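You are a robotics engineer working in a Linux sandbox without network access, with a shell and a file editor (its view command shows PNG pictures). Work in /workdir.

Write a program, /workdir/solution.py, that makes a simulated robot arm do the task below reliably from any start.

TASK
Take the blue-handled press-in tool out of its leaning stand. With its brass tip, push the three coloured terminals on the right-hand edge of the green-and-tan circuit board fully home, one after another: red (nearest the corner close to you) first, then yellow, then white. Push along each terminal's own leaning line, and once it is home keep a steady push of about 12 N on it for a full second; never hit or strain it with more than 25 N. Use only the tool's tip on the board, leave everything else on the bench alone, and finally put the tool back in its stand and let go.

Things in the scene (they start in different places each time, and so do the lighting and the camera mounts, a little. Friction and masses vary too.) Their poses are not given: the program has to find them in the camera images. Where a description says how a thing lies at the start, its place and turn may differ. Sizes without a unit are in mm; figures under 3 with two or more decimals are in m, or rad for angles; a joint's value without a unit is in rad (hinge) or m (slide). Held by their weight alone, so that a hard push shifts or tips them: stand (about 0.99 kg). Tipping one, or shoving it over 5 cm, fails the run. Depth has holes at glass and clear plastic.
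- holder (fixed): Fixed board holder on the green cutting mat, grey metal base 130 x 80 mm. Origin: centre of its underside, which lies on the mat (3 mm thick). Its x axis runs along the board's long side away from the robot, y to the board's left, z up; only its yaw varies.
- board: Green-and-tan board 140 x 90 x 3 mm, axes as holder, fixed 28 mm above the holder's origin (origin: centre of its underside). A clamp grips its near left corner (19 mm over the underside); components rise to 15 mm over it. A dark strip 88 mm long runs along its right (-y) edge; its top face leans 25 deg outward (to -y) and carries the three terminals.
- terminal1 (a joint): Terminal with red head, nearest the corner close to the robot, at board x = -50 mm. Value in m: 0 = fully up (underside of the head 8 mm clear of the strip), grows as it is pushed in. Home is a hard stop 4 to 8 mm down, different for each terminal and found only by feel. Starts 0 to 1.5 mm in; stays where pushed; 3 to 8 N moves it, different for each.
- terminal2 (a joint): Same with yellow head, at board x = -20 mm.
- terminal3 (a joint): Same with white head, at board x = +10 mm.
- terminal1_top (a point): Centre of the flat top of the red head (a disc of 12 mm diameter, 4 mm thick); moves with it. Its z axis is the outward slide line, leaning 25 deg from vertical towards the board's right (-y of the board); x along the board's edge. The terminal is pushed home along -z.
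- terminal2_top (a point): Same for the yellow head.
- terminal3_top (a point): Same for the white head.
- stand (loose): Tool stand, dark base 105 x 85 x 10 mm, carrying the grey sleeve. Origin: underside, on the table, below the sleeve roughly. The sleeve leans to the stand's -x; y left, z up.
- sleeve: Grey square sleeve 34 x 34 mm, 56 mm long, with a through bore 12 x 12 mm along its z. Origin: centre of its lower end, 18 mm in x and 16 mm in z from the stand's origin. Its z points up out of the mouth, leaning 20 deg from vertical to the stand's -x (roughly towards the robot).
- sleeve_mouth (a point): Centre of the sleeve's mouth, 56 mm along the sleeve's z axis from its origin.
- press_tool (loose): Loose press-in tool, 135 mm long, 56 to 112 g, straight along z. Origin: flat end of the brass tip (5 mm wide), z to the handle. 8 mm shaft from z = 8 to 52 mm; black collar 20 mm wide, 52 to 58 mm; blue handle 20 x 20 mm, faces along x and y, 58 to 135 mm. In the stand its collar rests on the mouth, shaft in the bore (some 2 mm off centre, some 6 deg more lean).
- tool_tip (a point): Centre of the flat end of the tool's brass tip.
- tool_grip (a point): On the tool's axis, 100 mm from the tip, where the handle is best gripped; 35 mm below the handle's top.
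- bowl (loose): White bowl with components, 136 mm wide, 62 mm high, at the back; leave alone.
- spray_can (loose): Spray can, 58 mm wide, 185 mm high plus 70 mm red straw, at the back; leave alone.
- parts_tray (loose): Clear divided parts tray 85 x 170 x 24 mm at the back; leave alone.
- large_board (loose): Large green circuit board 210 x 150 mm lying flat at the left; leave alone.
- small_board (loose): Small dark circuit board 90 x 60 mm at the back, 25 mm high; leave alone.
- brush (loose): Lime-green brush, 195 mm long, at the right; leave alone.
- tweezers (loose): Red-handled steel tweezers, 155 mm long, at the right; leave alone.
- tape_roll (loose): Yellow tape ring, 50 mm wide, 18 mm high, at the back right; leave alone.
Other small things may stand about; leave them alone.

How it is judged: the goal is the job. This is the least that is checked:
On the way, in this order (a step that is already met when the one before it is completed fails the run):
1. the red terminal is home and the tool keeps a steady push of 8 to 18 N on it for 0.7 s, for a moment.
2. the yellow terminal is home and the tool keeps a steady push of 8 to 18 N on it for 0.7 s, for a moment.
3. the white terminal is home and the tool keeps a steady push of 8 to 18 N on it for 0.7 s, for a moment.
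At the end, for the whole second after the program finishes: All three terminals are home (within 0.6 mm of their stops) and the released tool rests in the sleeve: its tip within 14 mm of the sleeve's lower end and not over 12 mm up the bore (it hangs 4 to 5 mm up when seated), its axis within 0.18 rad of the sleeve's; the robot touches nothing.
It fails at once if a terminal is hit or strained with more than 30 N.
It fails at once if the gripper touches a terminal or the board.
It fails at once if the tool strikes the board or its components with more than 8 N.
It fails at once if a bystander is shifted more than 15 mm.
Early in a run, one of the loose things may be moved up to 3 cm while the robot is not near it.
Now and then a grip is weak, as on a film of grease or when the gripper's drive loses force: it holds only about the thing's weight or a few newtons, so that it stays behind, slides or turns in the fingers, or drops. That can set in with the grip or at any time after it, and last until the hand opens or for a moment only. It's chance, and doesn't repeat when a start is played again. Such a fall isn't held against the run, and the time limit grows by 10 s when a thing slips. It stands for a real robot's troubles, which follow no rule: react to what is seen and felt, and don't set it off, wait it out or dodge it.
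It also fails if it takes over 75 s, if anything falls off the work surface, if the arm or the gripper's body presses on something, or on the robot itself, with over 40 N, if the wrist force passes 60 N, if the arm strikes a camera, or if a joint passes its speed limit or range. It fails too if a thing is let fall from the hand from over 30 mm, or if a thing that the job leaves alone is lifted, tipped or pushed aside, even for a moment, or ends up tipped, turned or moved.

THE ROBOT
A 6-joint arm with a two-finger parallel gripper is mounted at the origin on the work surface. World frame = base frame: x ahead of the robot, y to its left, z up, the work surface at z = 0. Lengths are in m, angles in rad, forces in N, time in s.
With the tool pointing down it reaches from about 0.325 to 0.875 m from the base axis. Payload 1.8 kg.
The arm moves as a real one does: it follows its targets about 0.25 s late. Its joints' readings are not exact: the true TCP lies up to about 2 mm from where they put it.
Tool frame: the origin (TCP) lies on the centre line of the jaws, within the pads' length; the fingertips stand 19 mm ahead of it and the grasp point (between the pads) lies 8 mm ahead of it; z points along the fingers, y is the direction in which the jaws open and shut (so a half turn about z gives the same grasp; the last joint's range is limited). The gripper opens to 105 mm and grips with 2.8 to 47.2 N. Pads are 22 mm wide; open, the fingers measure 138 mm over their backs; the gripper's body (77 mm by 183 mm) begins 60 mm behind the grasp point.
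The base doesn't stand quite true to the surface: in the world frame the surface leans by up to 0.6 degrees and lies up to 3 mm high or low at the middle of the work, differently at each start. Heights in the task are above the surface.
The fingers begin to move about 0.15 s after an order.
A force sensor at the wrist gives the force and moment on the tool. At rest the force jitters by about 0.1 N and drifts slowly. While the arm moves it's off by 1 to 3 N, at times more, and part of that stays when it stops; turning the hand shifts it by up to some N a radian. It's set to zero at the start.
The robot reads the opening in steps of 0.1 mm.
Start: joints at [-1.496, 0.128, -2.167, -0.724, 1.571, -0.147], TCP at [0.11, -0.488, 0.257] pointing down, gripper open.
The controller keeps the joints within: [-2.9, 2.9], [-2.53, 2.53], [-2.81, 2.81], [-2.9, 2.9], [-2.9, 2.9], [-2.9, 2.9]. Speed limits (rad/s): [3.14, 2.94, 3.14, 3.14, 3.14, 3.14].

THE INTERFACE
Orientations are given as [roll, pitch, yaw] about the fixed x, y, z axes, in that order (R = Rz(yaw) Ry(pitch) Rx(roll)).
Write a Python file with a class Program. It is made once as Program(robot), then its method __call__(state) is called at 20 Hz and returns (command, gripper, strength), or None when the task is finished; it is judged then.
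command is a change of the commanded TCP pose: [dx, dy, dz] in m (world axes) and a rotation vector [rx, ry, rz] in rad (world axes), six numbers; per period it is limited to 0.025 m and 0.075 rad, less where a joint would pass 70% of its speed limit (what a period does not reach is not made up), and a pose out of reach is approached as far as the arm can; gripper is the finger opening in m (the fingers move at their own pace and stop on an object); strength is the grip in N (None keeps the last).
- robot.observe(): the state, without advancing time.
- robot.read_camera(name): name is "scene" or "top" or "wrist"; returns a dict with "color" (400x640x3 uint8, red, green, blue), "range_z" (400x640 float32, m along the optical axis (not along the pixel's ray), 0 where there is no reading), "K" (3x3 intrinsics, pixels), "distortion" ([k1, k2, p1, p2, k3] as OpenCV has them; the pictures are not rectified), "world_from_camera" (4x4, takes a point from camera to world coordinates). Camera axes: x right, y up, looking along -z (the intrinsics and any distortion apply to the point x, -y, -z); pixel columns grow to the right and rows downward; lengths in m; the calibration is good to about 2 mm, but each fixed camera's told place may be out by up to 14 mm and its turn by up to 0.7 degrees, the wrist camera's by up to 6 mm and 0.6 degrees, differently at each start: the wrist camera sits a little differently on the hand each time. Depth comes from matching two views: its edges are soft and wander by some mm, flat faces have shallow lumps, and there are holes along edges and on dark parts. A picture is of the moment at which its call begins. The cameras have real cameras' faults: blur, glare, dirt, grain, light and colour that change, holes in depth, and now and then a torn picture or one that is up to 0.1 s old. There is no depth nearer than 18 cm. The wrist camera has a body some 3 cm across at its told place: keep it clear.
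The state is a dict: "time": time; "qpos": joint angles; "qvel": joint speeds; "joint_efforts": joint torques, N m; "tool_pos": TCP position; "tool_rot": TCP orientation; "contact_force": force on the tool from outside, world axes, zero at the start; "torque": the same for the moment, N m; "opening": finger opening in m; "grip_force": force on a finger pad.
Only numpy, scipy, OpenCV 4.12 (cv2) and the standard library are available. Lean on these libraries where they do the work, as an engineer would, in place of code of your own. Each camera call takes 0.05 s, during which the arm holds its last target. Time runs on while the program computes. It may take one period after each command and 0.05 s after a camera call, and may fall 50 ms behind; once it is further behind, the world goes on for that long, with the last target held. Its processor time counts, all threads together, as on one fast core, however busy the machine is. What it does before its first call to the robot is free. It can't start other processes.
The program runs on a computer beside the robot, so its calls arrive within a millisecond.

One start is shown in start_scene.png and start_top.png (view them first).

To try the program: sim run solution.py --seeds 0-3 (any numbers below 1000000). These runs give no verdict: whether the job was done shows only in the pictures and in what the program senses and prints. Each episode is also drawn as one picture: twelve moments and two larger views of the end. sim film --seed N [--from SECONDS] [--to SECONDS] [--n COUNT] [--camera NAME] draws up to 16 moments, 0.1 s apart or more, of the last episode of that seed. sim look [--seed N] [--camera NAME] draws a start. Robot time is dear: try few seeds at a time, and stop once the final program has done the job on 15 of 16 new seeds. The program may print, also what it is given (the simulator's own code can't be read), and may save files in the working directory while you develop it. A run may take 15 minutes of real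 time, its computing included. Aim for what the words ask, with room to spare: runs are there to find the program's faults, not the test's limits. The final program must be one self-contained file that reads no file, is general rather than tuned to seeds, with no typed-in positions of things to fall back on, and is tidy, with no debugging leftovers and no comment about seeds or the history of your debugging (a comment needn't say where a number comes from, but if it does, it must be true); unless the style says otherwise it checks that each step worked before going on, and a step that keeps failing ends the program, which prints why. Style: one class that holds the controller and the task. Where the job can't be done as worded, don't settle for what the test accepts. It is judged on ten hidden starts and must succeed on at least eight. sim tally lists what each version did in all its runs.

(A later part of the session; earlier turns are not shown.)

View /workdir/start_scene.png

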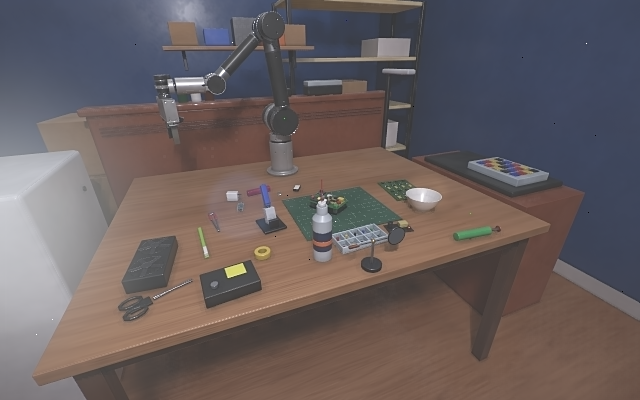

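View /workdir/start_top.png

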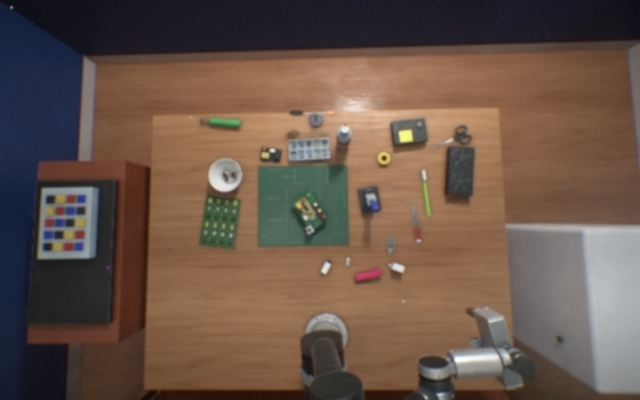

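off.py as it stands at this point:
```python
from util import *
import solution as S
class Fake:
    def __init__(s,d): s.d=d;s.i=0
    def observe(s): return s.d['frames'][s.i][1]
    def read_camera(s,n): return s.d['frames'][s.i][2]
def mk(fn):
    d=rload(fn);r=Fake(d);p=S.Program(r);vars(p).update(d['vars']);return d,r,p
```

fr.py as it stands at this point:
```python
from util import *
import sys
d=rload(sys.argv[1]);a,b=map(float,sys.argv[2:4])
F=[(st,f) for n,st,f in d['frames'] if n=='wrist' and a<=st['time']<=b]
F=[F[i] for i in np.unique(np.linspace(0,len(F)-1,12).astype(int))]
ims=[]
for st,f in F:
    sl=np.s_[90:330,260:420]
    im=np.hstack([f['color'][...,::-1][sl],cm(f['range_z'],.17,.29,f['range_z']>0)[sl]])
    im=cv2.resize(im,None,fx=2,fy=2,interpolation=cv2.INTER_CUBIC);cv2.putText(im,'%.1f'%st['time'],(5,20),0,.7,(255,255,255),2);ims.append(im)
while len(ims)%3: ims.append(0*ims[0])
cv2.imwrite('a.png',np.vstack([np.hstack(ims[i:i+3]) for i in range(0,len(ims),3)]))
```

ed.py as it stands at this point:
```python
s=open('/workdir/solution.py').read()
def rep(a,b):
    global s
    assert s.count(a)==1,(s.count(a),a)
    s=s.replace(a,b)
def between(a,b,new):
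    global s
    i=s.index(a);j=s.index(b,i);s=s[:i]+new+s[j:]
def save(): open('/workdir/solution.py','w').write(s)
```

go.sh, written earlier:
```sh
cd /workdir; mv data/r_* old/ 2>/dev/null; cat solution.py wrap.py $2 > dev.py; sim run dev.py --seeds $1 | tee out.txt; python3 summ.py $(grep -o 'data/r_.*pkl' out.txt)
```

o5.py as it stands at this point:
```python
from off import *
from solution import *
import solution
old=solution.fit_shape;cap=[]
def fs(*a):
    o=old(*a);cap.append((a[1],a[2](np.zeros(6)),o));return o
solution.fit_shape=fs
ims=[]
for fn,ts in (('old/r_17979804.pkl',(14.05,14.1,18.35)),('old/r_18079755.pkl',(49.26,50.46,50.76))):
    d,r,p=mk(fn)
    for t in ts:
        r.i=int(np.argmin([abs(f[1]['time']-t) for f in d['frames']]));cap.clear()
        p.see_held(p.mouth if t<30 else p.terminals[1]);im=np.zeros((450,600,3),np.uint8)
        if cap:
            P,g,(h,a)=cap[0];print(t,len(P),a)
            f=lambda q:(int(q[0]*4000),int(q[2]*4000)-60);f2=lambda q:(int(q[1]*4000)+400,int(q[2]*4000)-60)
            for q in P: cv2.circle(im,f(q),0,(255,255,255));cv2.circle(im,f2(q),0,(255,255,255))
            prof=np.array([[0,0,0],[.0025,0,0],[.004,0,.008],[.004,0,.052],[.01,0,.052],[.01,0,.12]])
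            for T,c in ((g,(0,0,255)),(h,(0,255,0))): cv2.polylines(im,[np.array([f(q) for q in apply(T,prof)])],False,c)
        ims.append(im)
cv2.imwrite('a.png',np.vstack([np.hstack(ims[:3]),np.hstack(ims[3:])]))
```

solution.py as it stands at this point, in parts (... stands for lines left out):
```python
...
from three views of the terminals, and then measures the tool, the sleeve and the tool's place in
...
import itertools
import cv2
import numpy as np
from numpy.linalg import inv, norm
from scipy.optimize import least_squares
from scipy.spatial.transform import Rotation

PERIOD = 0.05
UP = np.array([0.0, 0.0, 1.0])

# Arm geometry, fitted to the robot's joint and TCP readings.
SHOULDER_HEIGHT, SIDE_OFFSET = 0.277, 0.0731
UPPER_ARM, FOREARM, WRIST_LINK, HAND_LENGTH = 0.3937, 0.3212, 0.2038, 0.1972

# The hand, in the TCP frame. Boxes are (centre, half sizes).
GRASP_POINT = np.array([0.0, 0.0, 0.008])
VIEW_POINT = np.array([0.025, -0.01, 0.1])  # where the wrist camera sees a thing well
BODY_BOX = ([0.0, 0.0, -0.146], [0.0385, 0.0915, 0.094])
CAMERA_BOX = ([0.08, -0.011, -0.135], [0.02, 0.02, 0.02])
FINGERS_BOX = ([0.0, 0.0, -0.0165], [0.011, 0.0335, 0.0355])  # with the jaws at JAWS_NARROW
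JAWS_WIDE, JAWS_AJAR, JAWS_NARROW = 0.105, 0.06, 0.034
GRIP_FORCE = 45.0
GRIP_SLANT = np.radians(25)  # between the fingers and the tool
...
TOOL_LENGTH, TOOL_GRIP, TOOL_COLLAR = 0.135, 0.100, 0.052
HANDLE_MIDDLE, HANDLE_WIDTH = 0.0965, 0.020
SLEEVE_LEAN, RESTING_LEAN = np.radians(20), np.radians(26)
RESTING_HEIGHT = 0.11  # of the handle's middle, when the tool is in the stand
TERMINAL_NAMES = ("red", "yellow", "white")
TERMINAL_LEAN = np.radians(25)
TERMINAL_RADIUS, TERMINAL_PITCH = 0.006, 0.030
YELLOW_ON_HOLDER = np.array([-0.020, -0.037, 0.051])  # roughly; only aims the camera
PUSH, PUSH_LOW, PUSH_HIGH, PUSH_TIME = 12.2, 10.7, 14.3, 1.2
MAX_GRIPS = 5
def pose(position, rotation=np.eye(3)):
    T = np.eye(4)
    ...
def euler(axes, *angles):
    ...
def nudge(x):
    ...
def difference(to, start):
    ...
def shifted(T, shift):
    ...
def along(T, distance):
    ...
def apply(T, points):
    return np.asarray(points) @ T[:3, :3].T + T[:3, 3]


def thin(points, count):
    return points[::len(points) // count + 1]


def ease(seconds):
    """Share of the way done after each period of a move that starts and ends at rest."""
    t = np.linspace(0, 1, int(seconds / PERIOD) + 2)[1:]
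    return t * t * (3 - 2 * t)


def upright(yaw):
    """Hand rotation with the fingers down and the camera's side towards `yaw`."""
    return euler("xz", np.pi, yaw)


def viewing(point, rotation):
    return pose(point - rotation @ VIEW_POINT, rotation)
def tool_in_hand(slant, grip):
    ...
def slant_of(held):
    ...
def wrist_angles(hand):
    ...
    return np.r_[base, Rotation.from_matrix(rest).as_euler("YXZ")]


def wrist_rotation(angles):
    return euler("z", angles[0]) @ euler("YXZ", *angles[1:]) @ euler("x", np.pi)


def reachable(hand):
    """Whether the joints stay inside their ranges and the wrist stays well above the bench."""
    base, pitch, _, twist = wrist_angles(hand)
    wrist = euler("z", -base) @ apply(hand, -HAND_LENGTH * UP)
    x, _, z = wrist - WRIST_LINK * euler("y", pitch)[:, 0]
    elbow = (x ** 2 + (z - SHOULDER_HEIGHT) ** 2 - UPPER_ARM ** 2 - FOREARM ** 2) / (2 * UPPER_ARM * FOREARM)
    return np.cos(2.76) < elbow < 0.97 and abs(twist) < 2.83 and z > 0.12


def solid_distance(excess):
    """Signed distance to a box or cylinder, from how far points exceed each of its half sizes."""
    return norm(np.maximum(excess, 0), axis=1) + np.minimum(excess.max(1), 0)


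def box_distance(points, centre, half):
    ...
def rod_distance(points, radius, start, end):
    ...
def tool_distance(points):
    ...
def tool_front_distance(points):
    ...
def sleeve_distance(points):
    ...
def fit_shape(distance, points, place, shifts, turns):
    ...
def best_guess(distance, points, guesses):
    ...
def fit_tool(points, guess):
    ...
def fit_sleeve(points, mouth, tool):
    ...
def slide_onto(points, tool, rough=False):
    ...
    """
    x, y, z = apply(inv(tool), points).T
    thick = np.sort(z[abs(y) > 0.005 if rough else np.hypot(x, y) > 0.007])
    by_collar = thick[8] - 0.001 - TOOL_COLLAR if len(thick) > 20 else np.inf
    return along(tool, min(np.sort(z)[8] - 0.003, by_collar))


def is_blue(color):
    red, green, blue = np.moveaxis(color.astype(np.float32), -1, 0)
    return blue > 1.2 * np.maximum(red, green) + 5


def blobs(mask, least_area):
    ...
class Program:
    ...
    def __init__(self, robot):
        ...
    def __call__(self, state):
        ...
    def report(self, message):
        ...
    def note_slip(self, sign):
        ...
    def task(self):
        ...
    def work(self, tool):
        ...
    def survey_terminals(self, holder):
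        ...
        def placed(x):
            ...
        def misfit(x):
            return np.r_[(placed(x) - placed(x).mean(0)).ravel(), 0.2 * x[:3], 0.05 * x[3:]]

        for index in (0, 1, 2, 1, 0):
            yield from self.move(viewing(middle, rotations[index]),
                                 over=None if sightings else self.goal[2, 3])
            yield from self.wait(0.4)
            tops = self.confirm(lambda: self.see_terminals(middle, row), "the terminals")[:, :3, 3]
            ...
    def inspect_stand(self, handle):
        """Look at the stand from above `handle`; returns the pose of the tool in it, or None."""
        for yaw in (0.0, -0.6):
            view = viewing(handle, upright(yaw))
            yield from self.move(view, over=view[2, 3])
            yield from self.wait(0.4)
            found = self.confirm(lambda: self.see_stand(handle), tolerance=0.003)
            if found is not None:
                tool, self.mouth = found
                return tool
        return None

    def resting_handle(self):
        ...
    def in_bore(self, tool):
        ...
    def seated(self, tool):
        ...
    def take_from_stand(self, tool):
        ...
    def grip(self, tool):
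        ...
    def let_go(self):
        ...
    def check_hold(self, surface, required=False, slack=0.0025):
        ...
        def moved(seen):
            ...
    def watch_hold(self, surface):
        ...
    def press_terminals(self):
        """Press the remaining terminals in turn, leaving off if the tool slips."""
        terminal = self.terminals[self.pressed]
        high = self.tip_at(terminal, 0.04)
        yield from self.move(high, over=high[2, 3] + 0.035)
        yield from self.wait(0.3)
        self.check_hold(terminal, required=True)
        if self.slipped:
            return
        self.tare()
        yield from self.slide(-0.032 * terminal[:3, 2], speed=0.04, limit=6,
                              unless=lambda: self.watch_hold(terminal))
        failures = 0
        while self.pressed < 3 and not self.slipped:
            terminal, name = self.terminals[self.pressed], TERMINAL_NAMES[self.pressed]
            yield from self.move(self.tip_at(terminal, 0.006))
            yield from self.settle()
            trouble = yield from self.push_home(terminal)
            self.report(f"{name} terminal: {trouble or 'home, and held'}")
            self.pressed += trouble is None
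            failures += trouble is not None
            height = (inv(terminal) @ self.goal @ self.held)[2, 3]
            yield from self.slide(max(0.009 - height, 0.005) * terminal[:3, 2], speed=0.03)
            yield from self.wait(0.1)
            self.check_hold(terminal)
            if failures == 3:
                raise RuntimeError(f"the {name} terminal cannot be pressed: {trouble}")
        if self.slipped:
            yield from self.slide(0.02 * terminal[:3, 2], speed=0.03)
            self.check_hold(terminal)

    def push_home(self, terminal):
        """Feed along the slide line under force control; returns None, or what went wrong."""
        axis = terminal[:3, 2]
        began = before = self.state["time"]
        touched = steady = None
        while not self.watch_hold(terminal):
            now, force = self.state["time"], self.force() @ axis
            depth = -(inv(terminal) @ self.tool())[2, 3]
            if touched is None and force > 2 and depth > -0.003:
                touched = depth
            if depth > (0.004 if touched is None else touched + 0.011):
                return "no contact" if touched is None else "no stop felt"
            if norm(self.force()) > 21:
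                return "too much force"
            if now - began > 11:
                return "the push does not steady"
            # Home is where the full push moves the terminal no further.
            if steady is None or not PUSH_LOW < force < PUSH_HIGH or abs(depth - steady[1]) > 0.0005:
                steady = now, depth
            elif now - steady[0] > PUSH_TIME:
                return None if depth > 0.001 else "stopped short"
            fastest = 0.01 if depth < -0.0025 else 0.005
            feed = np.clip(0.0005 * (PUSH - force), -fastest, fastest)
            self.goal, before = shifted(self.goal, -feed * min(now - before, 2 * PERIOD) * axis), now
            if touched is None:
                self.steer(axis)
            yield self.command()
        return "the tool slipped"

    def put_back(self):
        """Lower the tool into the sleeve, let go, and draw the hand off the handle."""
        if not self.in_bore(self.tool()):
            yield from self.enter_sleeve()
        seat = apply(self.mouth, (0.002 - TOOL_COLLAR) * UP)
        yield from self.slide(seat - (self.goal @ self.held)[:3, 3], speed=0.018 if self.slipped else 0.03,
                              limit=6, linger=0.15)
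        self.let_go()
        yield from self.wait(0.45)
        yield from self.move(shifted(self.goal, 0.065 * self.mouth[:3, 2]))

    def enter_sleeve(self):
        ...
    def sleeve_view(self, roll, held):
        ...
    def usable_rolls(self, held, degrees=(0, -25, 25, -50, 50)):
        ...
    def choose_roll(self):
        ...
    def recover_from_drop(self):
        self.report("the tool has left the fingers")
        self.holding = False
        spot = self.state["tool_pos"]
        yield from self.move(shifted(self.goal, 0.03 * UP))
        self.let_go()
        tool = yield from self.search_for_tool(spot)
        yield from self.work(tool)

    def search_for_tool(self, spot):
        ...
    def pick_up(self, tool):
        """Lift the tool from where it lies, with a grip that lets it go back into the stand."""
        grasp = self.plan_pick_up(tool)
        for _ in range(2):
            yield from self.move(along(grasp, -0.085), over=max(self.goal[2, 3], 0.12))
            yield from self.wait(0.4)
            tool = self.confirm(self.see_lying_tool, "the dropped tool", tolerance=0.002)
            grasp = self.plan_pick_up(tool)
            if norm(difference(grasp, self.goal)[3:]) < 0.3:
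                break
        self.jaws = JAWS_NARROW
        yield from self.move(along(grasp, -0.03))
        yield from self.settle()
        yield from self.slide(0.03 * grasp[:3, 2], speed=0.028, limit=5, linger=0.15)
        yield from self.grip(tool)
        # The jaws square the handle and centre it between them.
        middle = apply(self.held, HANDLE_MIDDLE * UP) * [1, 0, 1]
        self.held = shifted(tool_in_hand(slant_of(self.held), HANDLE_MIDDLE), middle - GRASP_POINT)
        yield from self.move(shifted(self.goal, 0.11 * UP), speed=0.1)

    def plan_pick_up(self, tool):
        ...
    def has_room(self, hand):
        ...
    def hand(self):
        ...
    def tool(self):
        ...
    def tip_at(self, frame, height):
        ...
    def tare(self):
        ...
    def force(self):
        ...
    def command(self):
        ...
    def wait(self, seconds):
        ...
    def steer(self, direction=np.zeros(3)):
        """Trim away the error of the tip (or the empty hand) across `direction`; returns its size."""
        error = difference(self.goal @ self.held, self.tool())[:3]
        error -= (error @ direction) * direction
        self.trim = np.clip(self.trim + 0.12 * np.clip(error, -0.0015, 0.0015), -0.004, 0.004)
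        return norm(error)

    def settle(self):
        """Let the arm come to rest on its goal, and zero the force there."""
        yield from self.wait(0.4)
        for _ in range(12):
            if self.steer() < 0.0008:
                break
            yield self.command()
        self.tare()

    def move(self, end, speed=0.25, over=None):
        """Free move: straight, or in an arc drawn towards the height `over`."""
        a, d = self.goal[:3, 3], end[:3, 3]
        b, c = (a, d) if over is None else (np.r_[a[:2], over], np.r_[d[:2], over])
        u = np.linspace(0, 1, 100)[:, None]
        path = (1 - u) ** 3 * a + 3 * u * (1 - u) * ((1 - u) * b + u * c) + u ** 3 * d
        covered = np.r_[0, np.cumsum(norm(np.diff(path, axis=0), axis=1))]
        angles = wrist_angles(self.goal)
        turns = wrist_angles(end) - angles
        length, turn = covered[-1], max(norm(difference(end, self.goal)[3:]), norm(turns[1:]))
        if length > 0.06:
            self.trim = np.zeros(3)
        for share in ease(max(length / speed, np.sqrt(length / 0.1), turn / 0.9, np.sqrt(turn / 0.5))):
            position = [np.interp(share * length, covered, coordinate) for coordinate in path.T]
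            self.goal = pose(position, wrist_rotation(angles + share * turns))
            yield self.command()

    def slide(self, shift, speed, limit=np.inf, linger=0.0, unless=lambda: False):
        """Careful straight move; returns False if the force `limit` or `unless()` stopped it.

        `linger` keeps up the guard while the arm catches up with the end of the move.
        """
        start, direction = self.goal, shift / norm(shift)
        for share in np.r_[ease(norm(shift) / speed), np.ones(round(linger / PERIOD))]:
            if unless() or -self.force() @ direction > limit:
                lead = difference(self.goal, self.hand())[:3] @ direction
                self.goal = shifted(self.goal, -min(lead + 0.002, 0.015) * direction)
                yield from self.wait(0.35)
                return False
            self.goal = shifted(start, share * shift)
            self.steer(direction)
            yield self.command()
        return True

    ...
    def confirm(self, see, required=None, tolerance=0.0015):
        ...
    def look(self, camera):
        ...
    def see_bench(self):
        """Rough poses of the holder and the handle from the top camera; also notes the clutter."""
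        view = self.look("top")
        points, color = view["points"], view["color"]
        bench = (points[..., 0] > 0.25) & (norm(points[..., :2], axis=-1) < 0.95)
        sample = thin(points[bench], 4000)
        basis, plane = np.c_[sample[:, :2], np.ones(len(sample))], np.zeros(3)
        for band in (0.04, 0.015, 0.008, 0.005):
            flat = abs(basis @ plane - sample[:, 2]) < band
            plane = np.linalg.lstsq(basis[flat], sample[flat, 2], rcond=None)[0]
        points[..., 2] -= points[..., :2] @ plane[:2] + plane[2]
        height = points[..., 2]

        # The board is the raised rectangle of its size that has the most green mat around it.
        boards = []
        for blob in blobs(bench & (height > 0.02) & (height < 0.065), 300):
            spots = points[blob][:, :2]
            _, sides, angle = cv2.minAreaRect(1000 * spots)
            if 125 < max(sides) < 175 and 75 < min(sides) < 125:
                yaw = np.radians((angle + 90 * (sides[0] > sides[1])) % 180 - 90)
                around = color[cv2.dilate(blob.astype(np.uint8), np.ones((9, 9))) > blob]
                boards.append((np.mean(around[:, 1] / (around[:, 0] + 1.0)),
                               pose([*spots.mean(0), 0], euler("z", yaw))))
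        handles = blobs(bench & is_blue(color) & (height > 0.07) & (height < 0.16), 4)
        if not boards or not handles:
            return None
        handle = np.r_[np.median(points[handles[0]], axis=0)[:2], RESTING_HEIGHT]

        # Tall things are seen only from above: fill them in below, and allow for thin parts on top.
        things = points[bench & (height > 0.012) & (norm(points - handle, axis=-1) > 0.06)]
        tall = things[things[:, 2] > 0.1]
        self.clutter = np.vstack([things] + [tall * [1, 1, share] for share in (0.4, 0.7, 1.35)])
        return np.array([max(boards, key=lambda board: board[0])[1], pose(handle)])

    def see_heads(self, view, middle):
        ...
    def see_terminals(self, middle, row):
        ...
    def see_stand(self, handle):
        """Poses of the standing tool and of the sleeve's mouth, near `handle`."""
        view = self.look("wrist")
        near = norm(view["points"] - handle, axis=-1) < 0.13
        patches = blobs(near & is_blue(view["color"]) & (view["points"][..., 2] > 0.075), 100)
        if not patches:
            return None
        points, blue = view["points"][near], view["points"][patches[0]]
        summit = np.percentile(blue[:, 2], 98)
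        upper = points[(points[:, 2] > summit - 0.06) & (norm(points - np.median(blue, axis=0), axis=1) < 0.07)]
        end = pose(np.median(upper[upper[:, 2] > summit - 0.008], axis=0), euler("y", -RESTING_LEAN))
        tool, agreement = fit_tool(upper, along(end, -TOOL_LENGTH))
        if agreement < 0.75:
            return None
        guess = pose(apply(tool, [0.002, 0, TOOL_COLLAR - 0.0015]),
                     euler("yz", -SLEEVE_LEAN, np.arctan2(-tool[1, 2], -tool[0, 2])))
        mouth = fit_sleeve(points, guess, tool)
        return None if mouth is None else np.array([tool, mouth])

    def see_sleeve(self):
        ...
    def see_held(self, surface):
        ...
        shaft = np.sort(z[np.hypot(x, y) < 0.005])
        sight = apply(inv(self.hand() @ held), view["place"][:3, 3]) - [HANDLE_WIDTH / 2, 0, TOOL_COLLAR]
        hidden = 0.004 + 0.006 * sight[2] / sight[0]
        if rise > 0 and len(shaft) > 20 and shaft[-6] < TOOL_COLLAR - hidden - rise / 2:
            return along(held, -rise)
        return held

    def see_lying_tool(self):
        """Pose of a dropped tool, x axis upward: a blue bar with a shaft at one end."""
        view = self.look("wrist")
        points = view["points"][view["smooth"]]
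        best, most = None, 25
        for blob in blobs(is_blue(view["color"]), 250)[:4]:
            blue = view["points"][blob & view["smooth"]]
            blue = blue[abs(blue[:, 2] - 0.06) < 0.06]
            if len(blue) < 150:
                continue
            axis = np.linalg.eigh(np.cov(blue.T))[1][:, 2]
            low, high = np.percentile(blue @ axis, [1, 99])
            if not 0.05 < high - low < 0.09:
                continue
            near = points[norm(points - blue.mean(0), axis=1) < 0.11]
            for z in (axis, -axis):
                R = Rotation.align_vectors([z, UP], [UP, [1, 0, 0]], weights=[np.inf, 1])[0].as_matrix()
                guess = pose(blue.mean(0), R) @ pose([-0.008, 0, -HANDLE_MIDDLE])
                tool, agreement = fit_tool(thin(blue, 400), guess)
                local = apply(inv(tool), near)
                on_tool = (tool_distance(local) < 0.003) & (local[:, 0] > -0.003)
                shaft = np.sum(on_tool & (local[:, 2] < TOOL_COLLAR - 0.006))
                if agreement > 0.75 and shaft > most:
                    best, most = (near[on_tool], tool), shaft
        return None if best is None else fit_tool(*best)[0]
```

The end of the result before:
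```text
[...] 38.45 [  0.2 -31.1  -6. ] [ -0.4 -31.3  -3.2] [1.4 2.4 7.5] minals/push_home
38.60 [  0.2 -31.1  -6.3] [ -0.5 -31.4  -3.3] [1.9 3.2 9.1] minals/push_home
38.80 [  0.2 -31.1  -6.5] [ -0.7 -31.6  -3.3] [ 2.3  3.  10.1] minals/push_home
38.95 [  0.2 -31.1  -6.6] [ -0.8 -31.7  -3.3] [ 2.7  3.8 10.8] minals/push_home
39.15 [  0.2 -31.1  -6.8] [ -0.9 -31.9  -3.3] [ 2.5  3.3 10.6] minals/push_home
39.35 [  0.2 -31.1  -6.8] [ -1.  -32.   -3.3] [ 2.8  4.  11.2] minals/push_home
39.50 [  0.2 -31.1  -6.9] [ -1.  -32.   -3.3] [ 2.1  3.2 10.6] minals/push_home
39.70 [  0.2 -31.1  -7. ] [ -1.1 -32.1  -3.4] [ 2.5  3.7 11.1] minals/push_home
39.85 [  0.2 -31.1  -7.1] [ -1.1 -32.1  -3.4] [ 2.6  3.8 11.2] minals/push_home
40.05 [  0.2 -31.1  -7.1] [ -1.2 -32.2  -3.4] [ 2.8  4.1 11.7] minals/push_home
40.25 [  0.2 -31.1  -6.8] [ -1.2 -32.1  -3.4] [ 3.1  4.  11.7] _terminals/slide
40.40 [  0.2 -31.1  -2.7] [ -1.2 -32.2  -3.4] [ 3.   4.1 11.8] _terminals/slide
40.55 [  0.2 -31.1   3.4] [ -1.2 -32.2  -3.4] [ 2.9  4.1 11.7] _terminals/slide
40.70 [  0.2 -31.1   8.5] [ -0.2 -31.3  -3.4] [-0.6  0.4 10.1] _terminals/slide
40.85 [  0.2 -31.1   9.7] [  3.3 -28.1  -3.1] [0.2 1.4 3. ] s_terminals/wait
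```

```bash
cd /workdir; cat > o6.py <<'E'
from off import *
from solution import *
import solution,sys
old=solution.fit_shape
def fs(*a):
    o=old(*a);print('   [fit n=%d agree %.2f]'%(len(a[1]),o[1]),end='');return o
solution.fit_shape=fs
for fn in sys.argv[1:]:
  d,r,p=mk(fn);m=p.mouth;print(fn)
  for i,(n,st,f) in enumerate(d['frames']):
    r.i=i
    if st['time']>8 and st['opening']>.05:
        o=p.see_stand(p.resting_handle());print(st['time'],None if o is None else (difference(inv(m)@o[0],np.eye(4)),difference(o[1],m)[[0,1,5]]))
E
python3 o6.py old/r_19041551.pkl old/r_19044550.pkl data/r_19183525.pkl; python3 fr.py old/r_19041551.pkl 39 42.3
```

View /workdir/a.png

```text
old/r_19041551.pkl
   [fit n=2599 agree 0.97]   [fit n=1678 agree 0.98]9.75 (array([ 0.0037,  0.0001, -0.0505,  0.0061, -0.0968, -0.015 ]), array([ 0.0007, -0.0001,  0.0024]))
   [fit n=2602 agree 0.97]   [fit n=1657 agree 0.98]9.8 (array([ 0.0038, -0.0004, -0.0505,  0.0033, -0.0981, -0.0187]), array([0.0009, 0.0002, 0.0089]))
   [fit n=4048 agree 0.66]40.4 None
   [fit n=4131 agree 0.60]40.45 None
   [fit n=4110 agree 0.63]40.5 None
   [fit n=4123 agree 0.56]40.55 None
   [fit n=4086 agree 0.60]40.6 None
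   [fit n=2692 agree 0.98]   [fit n=1673 agree 0.98]42.2 (array([ 0.0031,  0.0002, -0.0505, -0.005 , -0.0944, -0.0424]), array([ 0.0007,  0.0014, -0.0189]))
   [fit n=2706 agree 0.97]   [fit n=1691 agree 0.99]42.25 (array([ 0.0034,  0.0008, -0.0505,  0.0017, -0.0977, -0.0338]), array([ 0.0008,  0.0014, -0.0292]))
old/r_19044550.pkl
   [fit n=2512 agree 0.97]   [fit n=1615 agree 0.98]9.65 (array([ 0.0023, -0.0046, -0.0501, -0.0024, -0.1098, -0.0053]), array([-0.0006, -0.0034,  0.0141]))
   [fit n=2521 agree 0.97]   [fit n=1634 agree 0.98]9.7 (array([ 0.0024, -0.0028, -0.0498,  0.0164, -0.1113,  0.0111]), array([-0.0005, -0.0032, -0.0026]))
   [fit n=2697 agree 0.98]   [fit n=1684 agree 0.98]40.5 (array([ 0.0031, -0.0038, -0.0502, -0.0123, -0.1113,  0.0419]), array([-0.0005, -0.0009,  0.0052]))
   [fit n=2694 agree 0.98]   [fit n=1677 agree 0.98]40.55 (array([ 0.0031, -0.003 , -0.0502, -0.0047, -0.1114,  0.0308]), array([-0.0005, -0.0013, -0.0129]))
   [fit n=2628 agree 0.97]   [fit n=1715 agree 0.98]74.3417 (array([ 0.0038,  0.0015, -0.0503,  0.0206, -0.1114, -0.0865]), array([ 0.0001, -0.0002, -0.0136]))
   [fit n=2633 agree 0.97]   [fit n=1739 agree 0.99]74.3917 (array([ 0.0031,  0.0023, -0.0503,  0.0278, -0.1053, -0.089 ]), array([0., 0., 0.]))
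data/r_19183525.pkl
   [fit n=2536 agree 0.98]   [fit n=1642 agree 0.97]9.6 (array([ 0.0042,  0.0002, -0.0509,  0.0085, -0.0984, -0.0039]), array([ 0.0014, -0.0011,  0.    ]))
   [fit n=2553 agree 0.98]   [fit n=1614 agree 0.96]9.65 (array([ 0.0047, -0.0001, -0.0508,  0.0071, -0.1026, -0.0108]), array([ 0.0013, -0.0011, -0.0203]))
   [fit n=2640 agree 0.98]   [fit n=1693 agree 0.97]19.0 (array([ 0.0035, -0.0008, -0.0503,  0.0191, -0.1023, -0.0201]), array([ 0.0001, -0.0003,  0.0135]))
   [fit n=2606 agree 0.98]   [fit n=1686 agree 0.98]19.05 (array([ 0.0036, -0.0028, -0.0504, -0.0067, -0.1035, -0.0109]), array([ 0.0001, -0.0012,  0.0076]))
   [fit n=2643 agree 0.98]   [fit n=1687 agree 0.97]57.7 (array([ 0.0025, -0.0011, -0.0505, -0.0023, -0.0944, -0.05  ]), array([-0.0001, -0.    ,  0.0021]))
   [fit n=2634 agree 0.98]   [fit n=1707 agree 0.98]57.75 (array([ 0.0032, -0.001 , -0.0503,  0.0003, -0.1006, -0.0563]), array([0., 0., 0.]))
```

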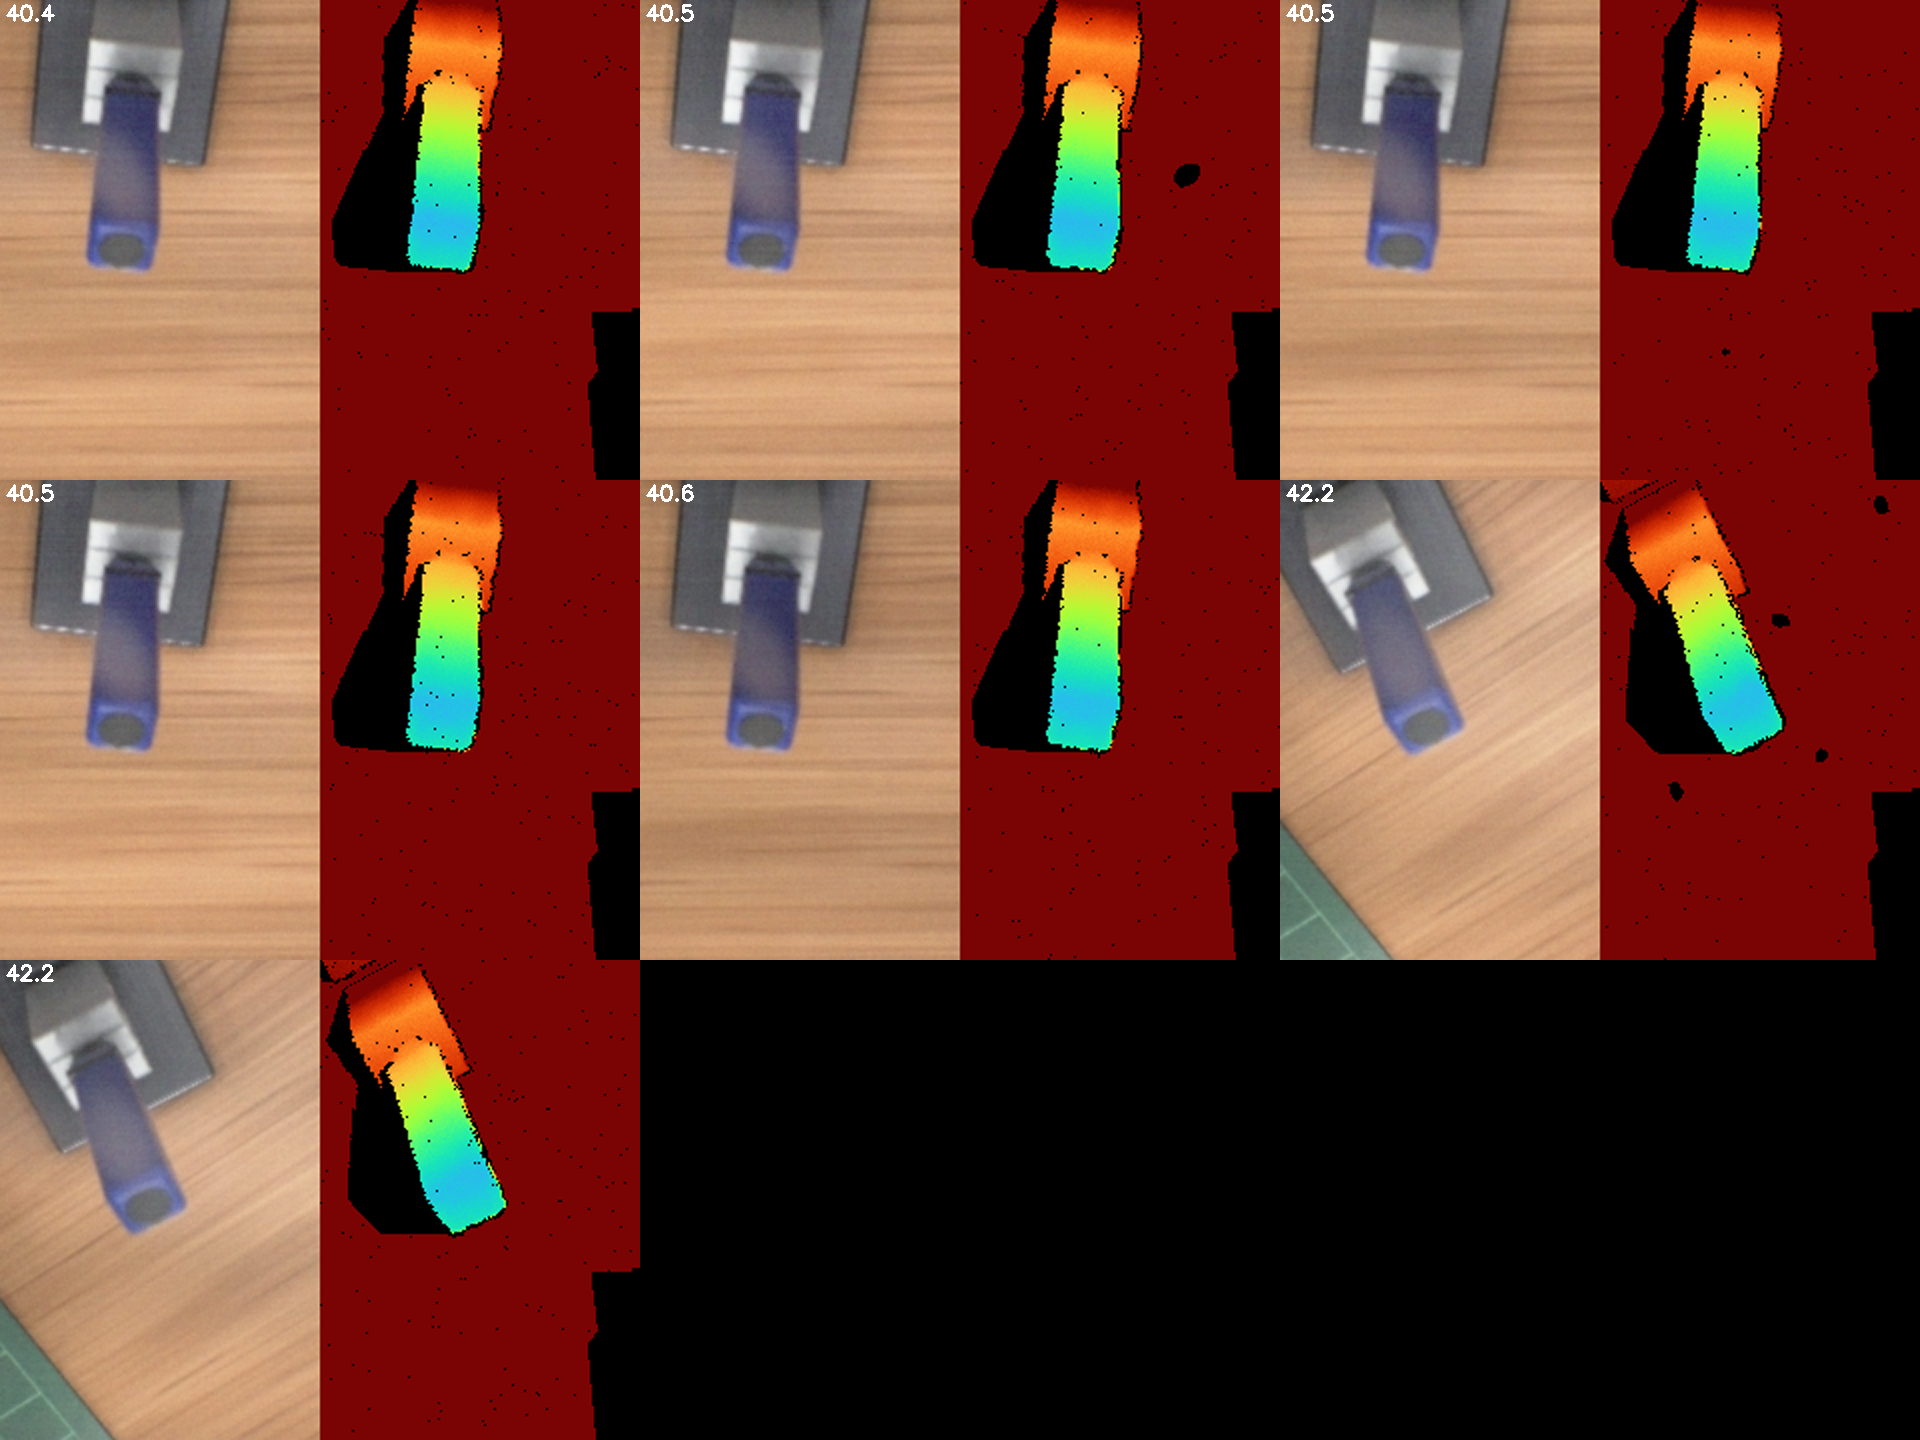

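```bash
cd /workdir; python3 - <<'E'
from ed import *
# --- vision less dependent on colour
between("        near = norm(view[\"points\"] - handle, axis=-1) < 0.13","        end = pose(",'''        height = view["points"][..., 2]
        near = norm(view["points"][..., :2] - handle[:2], axis=-1) < 0.11
        patches = blobs(near & (height > 0.088), 500)
        if not patches:
            return None
        points, upper = view["points"][near], view["points"][patches[0]]
        summit = np.percentile(upper[:, 2], 98)
''')
between("        handles = blobs(","\n        # Tall things",'''        spikes = blobs(bench & (height > 0.08), 8)
        if not boards or not spikes:
            return None
        bluest = max(spikes, key=lambda spike: np.percentile(blueness(color[spike]), 70))
        handle = np.r_[np.median(points[bluest], axis=0)[:2], RESTING_HEIGHT]
''')
between("def is_blue(","def blobs",'''def blueness(color):
    red, green, blue = np.moveaxis(color.astype(np.float32), -1, 0)
    return blue / (np.maximum(red, green) + 5)


''')
import ed
ed.s=ed.s[:ed.s.index("    def see_lying_tool")]+'''    def see_lying_tool(self, guess=None):
        """Pose of a dropped tool, x axis upward: near `guess`, or wherever there is a blue bar."""
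        view = self.look("wrist")
        points = view["points"][view["smooth"]]
        best, most = None, 25
        for tool in self.see_blue_bars(view) if guess is None else [guess]:
            near = points[norm(points - apply(tool, TOOL_LENGTH / 2 * UP), axis=1) < 0.08]
            for margin in (0.006, 0.003):
                local = apply(inv(tool), near)
                on_tool = (tool_distance(local) < margin) & (local[:, 0] > -0.002)
                if on_tool.sum() < 200:
                    break
                tool, agreement = fit_tool(near[on_tool], tool)
            else:
                shaft = np.sum(on_tool & (local[:, 2] < TOOL_COLLAR - 0.008))
                if agreement > 0.8 and shaft > most:
                    best, most = slide_onto(near[on_tool], tool), shaft
        return best

    @staticmethod
    def see_blue_bars(view):
        """Rough tool poses, either way round, for every bluish bar as long as handle and collar."""
        points = view["points"][view["smooth"]]
        for blob in blobs(blueness(view["color"]) > 1.1, 200)[:4]:
            blue = view["points"][blob & view["smooth"]]
            blue = blue[abs(blue[:, 2] - 0.06) < 0.06]
            if len(blue) < 150:
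                continue
            axis = np.linalg.eigh(np.cov(blue.T))[1][:, 2]
            turn = Rotation.align_vectors([axis, UP], [UP, [1, 0, 0]], weights=[np.inf, 1])[0]
            guess = pose(blue.mean(0), turn.as_matrix()) @ pose([-0.008, 0, -HANDLE_MIDDLE])
            bar, agreement = fit_tool(thin(blue, 400), guess)
            if agreement < 0.7:
                continue
            # Glare can wash out the blue, so the bar's ends are taken from its top face.
            x, y, z = apply(inv(bar), points[norm(points - blue.mean(0), axis=1) < 0.08]).T
            top = z[(abs(x - HANDLE_WIDTH / 2) < 0.002) & (abs(y) < 0.007)]
            ends = np.percentile(top, [1, 99]) if len(top) > 100 else np.zeros(2)
            if 0.06 < np.ptp(ends) < 0.1:
                for flip in (0, np.pi):
                    middle = bar @ pose(ends.mean() * UP, euler("x", flip))
                    yield along(middle, -(TOOL_COLLAR + TOOL_LENGTH) / 2)
'''
rep('self.confirm(self.see_lying_tool, "the dropped tool", tolerance=0.002)','self.confirm(lambda: self.see_lying_tool(tool), "the dropped tool", tolerance=0.002)')
# --- motion
between("def ease(","def upright",'''def ease(seconds):
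    """Share of the way done after each period of a move that starts and ends at rest."""
    phase = np.linspace(0, np.pi, int(seconds / PERIOD) + 3)[1:-1]
    done = np.cumsum(np.minimum(1.5 * np.sin(phase), 1))
    return done / done[-1]


''')
between("def reachable(","def solid_distance",'''def arm_posture(hand):
    """The joint angles for a hand pose, and the height of the fourth joint."""
    base, pitch, bend, twist = wrist_angles(hand)
    wrist = euler("z", -base) @ apply(hand, -HAND_LENGTH * UP)
    x, _, z = wrist - WRIST_LINK * euler("y", pitch)[:, 0] - SHOULDER_HEIGHT * UP
    cosine = (x ** 2 + z ** 2 - UPPER_ARM ** 2 - FOREARM ** 2) / (2 * UPPER_ARM * FOREARM)
    elbow = np.arccos(np.clip(cosine, -1, 1))
    shoulder = np.arctan2(x, z) - np.arctan2(FOREARM * np.sin(elbow), UPPER_ARM + FOREARM * np.cos(elbow))
    joints = [base, shoulder, -elbow, pitch + np.pi / 2 - shoulder - elbow, bend + np.pi / 2, -twist]
    return np.array(joints), z + SHOULDER_HEIGHT


def reachable(hand):
    """Whether the joints are inside their ranges, the elbow bent and the wrist well above the bench."""
    joints, wrist_height = arm_posture(hand)
    return np.all(abs(joints) < JOINT_RANGES - 0.05) and joints[2] < -0.25 and wrist_height > 0.12


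''')
rep("0.2038, 0.1972\n","0.2038, 0.1972\nJOINT_RANGES = np.array([2.9, 2.53, 2.81, 2.9, 2.9, 2.9])\n")
rep("# Arm geometry, fitted to the robot's joint and TCP readings.","# The arm. Its lengths are fitted to the robot's joint and TCP readings.")
between("    def move(self","    def slide(self",'''    def move(self, end, speed=0.34, over=None):
        """Free move: straight, or in an arc drawn towards the height `over`."""
        a, d = self.goal[:3, 3], end[:3, 3]
        b, c = (a, d) if over is None else (np.r_[a[:2], over], np.r_[d[:2], over])
        u = np.linspace(0, 1, 100)[:, None]
        path = (1 - u) ** 3 * a + 3 * u * (1 - u) * ((1 - u) * b + u * c) + u ** 3 * d
        covered = np.r_[0, np.cumsum(norm(np.diff(path, axis=0), axis=1))]
        length, first, last = covered[-1], wrist_angles(self.goal), wrist_angles(end)

        def at(share):
            position = [np.interp(share * length, covered, coordinate) for coordinate in path.T]
            return pose(position, wrist_rotation(first + share * (last - first)))

        # The eighth of the way with the most turn, of the hand or of a joint, limits the pace.
        marks = [at(share) for share in np.linspace(0, 1, 9)]
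        turn = 8 * max(norm(difference(*pair)[3:]) for pair in itertools.pairwise(marks))
        swing = 8 * abs(np.diff([arm_posture(mark)[0] for mark in marks], axis=0)).max()
        seconds = max(length / speed, turn / 1.1, swing / 1.4, np.sqrt(length / 0.11), np.sqrt(turn / 0.8))
        if length > 0.06:
            self.trim = np.zeros(3)
        for share in ease(seconds):
            self.goal = at(share)
            yield self.command()

''')
between("    def settle(self","    def move(self",'''    def rest(self):
        """Wait until the arm has caught up with its goal and all but stopped."""
        yield from self.wait(0.3)
        for _ in range(12):
            if abs(self.state["qvel"]).max() < 0.02:
                break
            yield self.command()

    def settle(self):
        """Come to rest on the goal, and zero the force there."""
        yield from self.rest()
        for _ in range(5):
            if self.steer() < 0.0012:
                break
            yield self.command()
        self.tare()

''')
ed.s=ed.s.replace("yield from self.wait(0.4)\n","yield from self.rest()\n")
rep("self.tip_at(terminal, 0.006)","self.tip_at(terminal, 0.005)")
between("            fastest = 0.01 if","            self.goal, before",'''            feed = 0.0005 * (PUSH - force)
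            if force < PUSH_LOW:
                feed = 0.009 if touched is None and depth < -0.0025 else np.clip(feed, 0.0012, 0.005)
''')
between("            height = (inv(terminal) @ self.goal","            self.check_hold(terminal)\n            if failures",'''            # Take the load off gently before withdrawing, so that the tip does not skid.
            yield from self.slide(0.004 * terminal[:3, 2], speed=0.012)
            height = (inv(terminal) @ self.goal @ self.held)[2, 3]
            yield from self.slide(max(0.009 - height, 0.005) * terminal[:3, 2], speed=0.028)
''')
rep('''        if not self.in_bore(self.tool()):
            yield from self.enter_sleeve()
''','''        speed = 0.018  # a tool that slipped in the bore may meet the mouth earlier than expected
        if not self.in_bore(self.tool()):
            yield from self.enter_sleeve()
            speed = 0.032
''')
between("        yield from self.slide(seat -","        self.let_go()",'''        yield from self.slide(seat - (self.goal @ self.held)[:3, 3], speed, limit=6, linger=0.15)
''')
save()
E
python3 o6.py old/r_19041551.pkl | cut -c1-190
cat > o7.py <<'E'
from off import *
from solution import *
import time
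d,r,p=mk('old/r_18079755.pkl');g=None
for i,(n,st,f) in enumerate(d['frames']):
    r.i=i
    if 17<st['time']<24 and st['opening']>.05:
        t0=time.process_time();o=p.see_lying_tool();g=o if g is None else g;print(st['time'],round(time.process_time()-t0,2),difference(o,np.eye(4)),difference(p.see_lying_tool(g),o))
for fn in glob.glob('old/r_*pkl'):
    d,r,p=mk(fn);print(p.see_bench()[1,:3,3]-p.resting_handle())
E
OPENBLAS_NUM_THREADS=1 python3 o7.py;  bash go.sh 9-10 i3.py
```

```text
old/r_19041551.pkl
   [fit n=2582 agree 0.97]   [fit n=1681 agree 0.98]9.75 (array([ 0.0037,  0.0003, -0.0505,  0.0069, -0.0966, -0.0093]), array([ 0.0007, -0.0001, -0.0008]))
   [fit n=2585 agree 0.97]   [fit n=1658 agree 0.98]9.8 (array([ 0.0038,  0.0006, -0.0504,  0.0131, -0.0977, -0.0189]), array([ 0.0008, -0.0005,  0.0101]))
   [fit n=2706 agree 0.98]   [fit n=1706 agree 0.99]40.4 (array([ 0.0038, -0.0004, -0.0506, -0.0014, -0.1009, -0.024 ]), array([ 0.0004,  0.0001, -0.0131]))
   [fit n=2696 agree 0.99]   [fit n=1684 agree 0.98]40.45 (array([ 0.0032,  0.0007, -0.0507,  0.0048, -0.0954, -0.0144]), array([ 0.0004,  0.0006, -0.0124]))
   [fit n=2703 agree 0.98]   [fit n=1681 agree 0.98]40.5 (array([ 0.0035,  0.0015, -0.0506,  0.0143, -0.0982, -0.0108]), array([0.0004, 0.0004, 0.0021]))
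   [fit n=2682 agree 0.99]   [fit n=1697 agree 0.97]40.55 (array([ 0.0033,  0.0008, -0.0505,  0.0063, -0.0964, -0.0032]), array([ 0.0004,  0.0002, -0.0047]))
   [fit n=2684 agree 0.98]   [fit n=1677 agree 0.97]40.6 (array([ 0.0035,  0.0002, -0.0506,  0.0018, -0.0974, -0.0171]), array([ 0.0004,  0.0001, -0.0102]))
   [fit n=2677 agree 0.98]   [fit n=1673 agree 0.98]42.2 (array([ 0.0031,  0.0003, -0.0505, -0.0047, -0.0941, -0.0357]), array([ 0.0007,  0.0014, -0.0189]))
   [fit n=2697 agree 0.97]   [fit n=1690 agree 0.99]42.25 (array([ 0.0034,  0.0004, -0.0505, -0.0032, -0.0967, -0.0325]), array([ 0.0008,  0.0013, -0.0299]))
19.3 0.7 [ 0.4992  0.0539  0.0104  0.9908 -1.3458  0.9885] [ 0. -0. -0.  0.  0.  0.]
19.35 0.31 [ 0.4992  0.0532  0.0104  0.9737 -1.36    0.9993] [-0.  0.  0. -0. -0. -0.]
19.4 0.4 [ 0.4997  0.0537  0.0101  0.983  -1.341   0.9699] [-0.  0.  0.  0.  0.  0.]
19.5 0.39 [ 0.4992  0.0541  0.0104  0.9831 -1.35    0.9911] [-0.  0.  0.  0. -0.  0.]
21.5 0.44 [ 0.5003  0.0539  0.0115  1.0122 -1.3294  0.9829] [ 0.0006 -0.0002  0.     -0.012  -0.0411 -0.0254]
21.55 0.32 [ 0.5001  0.0541  0.0116  1.0269 -1.3162  0.9732] [ 0.0006 -0.0006 -0.     -0.0153 -0.0501 -0.0285]
21.6583 0.23 [ 0.5006  0.0529  0.0113  0.9776 -1.3527  0.9855] [-0.  0. -0.  0.  0.  0.]
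[-0.0068  0.0181  0.0035]
[-0.003  -0.0058  0.0043]
[-0.0034 -0.0049  0.0045]
[-0.0012  0.0012  0.0065]
[-0.0015 -0.0028  0.0019]
[0.0005 0.0037 0.0037]
[-0.0084  0.0062  0.    ]
seed 9: ran (72.86 s, 0.61 s of it while the program computed)
  peaks (forces smoothed over 0.04 s; joint_speed as a share of its limit): {'wrist_N': 13.59, 'joint_speed': 0.43}
  printed:
       mount [ 0.0003 -0.003   0.003   0.0009 -0.006  -0.0009] mouth [ 0.5496 -0.1726  0.0668] aim err [ 0.0024 -0.0054 -0.0038]
       9.1 tool in sleeve [ 0.0035 -0.0018 -0.0505 -0.0154 -0.1032  0.0206] stand moved [0. 0. 0.]
     21.6 s  red terminal: home, and held
       INJECT drop 21.95
     22.8 s  the tool has left the fingers
       42.1 tool in sleeve [ 0.0028  0.0008 -0.0504  0.0187 -0.099   0.0482] stand moved [ 0.0001  0.0006 -0.0204]
     55.4 s  yellow terminal: home, and held
     61.4 s  white terminal: home, and held
       71.4 tool in sleeve [ 0.0031  0.0012 -0.0504  0.0128 -0.1017  0.052 ] stand moved [-0.0003  0.0024 -0.0024]
     71.4 s  done: all three terminals pressed, tool seated in its stand
    /workdir/data/r_19548285.pkl
seed 10: ran (72.81 s, 0.71 s of it while the program computed)
  peaks (forces smoothed over 0.04 s; joint_speed as a share of its limit): {'wrist_N': 11.9, 'joint_speed': 0.38}
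  printed:
       mount [ 0.0034  0.0033 -0.0011 -0.0033  0.0045  0.0031] mouth [ 0.4956 -0.3684  0.0676] aim err [ 0.0008 -0.0027 -0.003 ]
       9.2 tool in sleeve [ 0.0032 -0.0026 -0.0506 -0.0163 -0.1064  0.0128] stand moved [0. 0. 0.]
     21.0 s  red terminal: home, and held
       INJECT drop 21.3167
     22.2 s  the tool has left the fingers
     34.6 s  the grip has lost its force
       41.8 tool in sleeve [ 0.0037  0.0013 -0.0504  0.0365 -0.1108  0.0719] stand moved [ 0.0007  0.001  -0.0296]
     55.2 s  yellow terminal: home, and held
     61.2 s  white terminal: home, and held
       71.2 tool in sleeve [ 0.0036  0.0027 -0.0504  0.0447 -0.1077 -0.068 ] stand moved [ 0.0013  0.0025 -0.0119]
     71.2 s  done: all three terminals pressed, tool seated in its stand
    /workdir/data/r_19547882.pkl
seed 9 drawn, picture: /workdir/pics/film_17_9.png
seed 10 drawn, picture: /workdir/pics/film_17_10.png
2 run
data/r_19548285.pkl
   take_from_stand 4.1 | push 17.9-21.5 hold 12.1..12.9 peak 14.2 after 0.5 | pick_up 0.9 | enter_sleeve 0.7 | put_back 1.3 | take_from_stand 4.6 | push 50.9-55.3 hold 10.9..12.3 peak 12.8 after 6.6 | push 57.4-61.3 hold 11.4..12.8 peak 13.3 after 7.4 | enter_sleeve 1.1 | put_back 1.1
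data/r_19547882.pkl
   take_from_stand 4.4 | push 17.8-21.0 hold 11.1..12.4 peak 12.9 after 0.5 | pick_up 0.9 | enter_sleeve 0.5 | put_back 0.9 | take_from_stand 4.0 | push 50.4-55.2 hold 11.2..12.4 peak 12.8 after 7.1 | push 57.3-61.2 hold 10.9..12.8 peak 13.3 after 8.3 | enter_sleeve 0.8 | put_back 1.1
```

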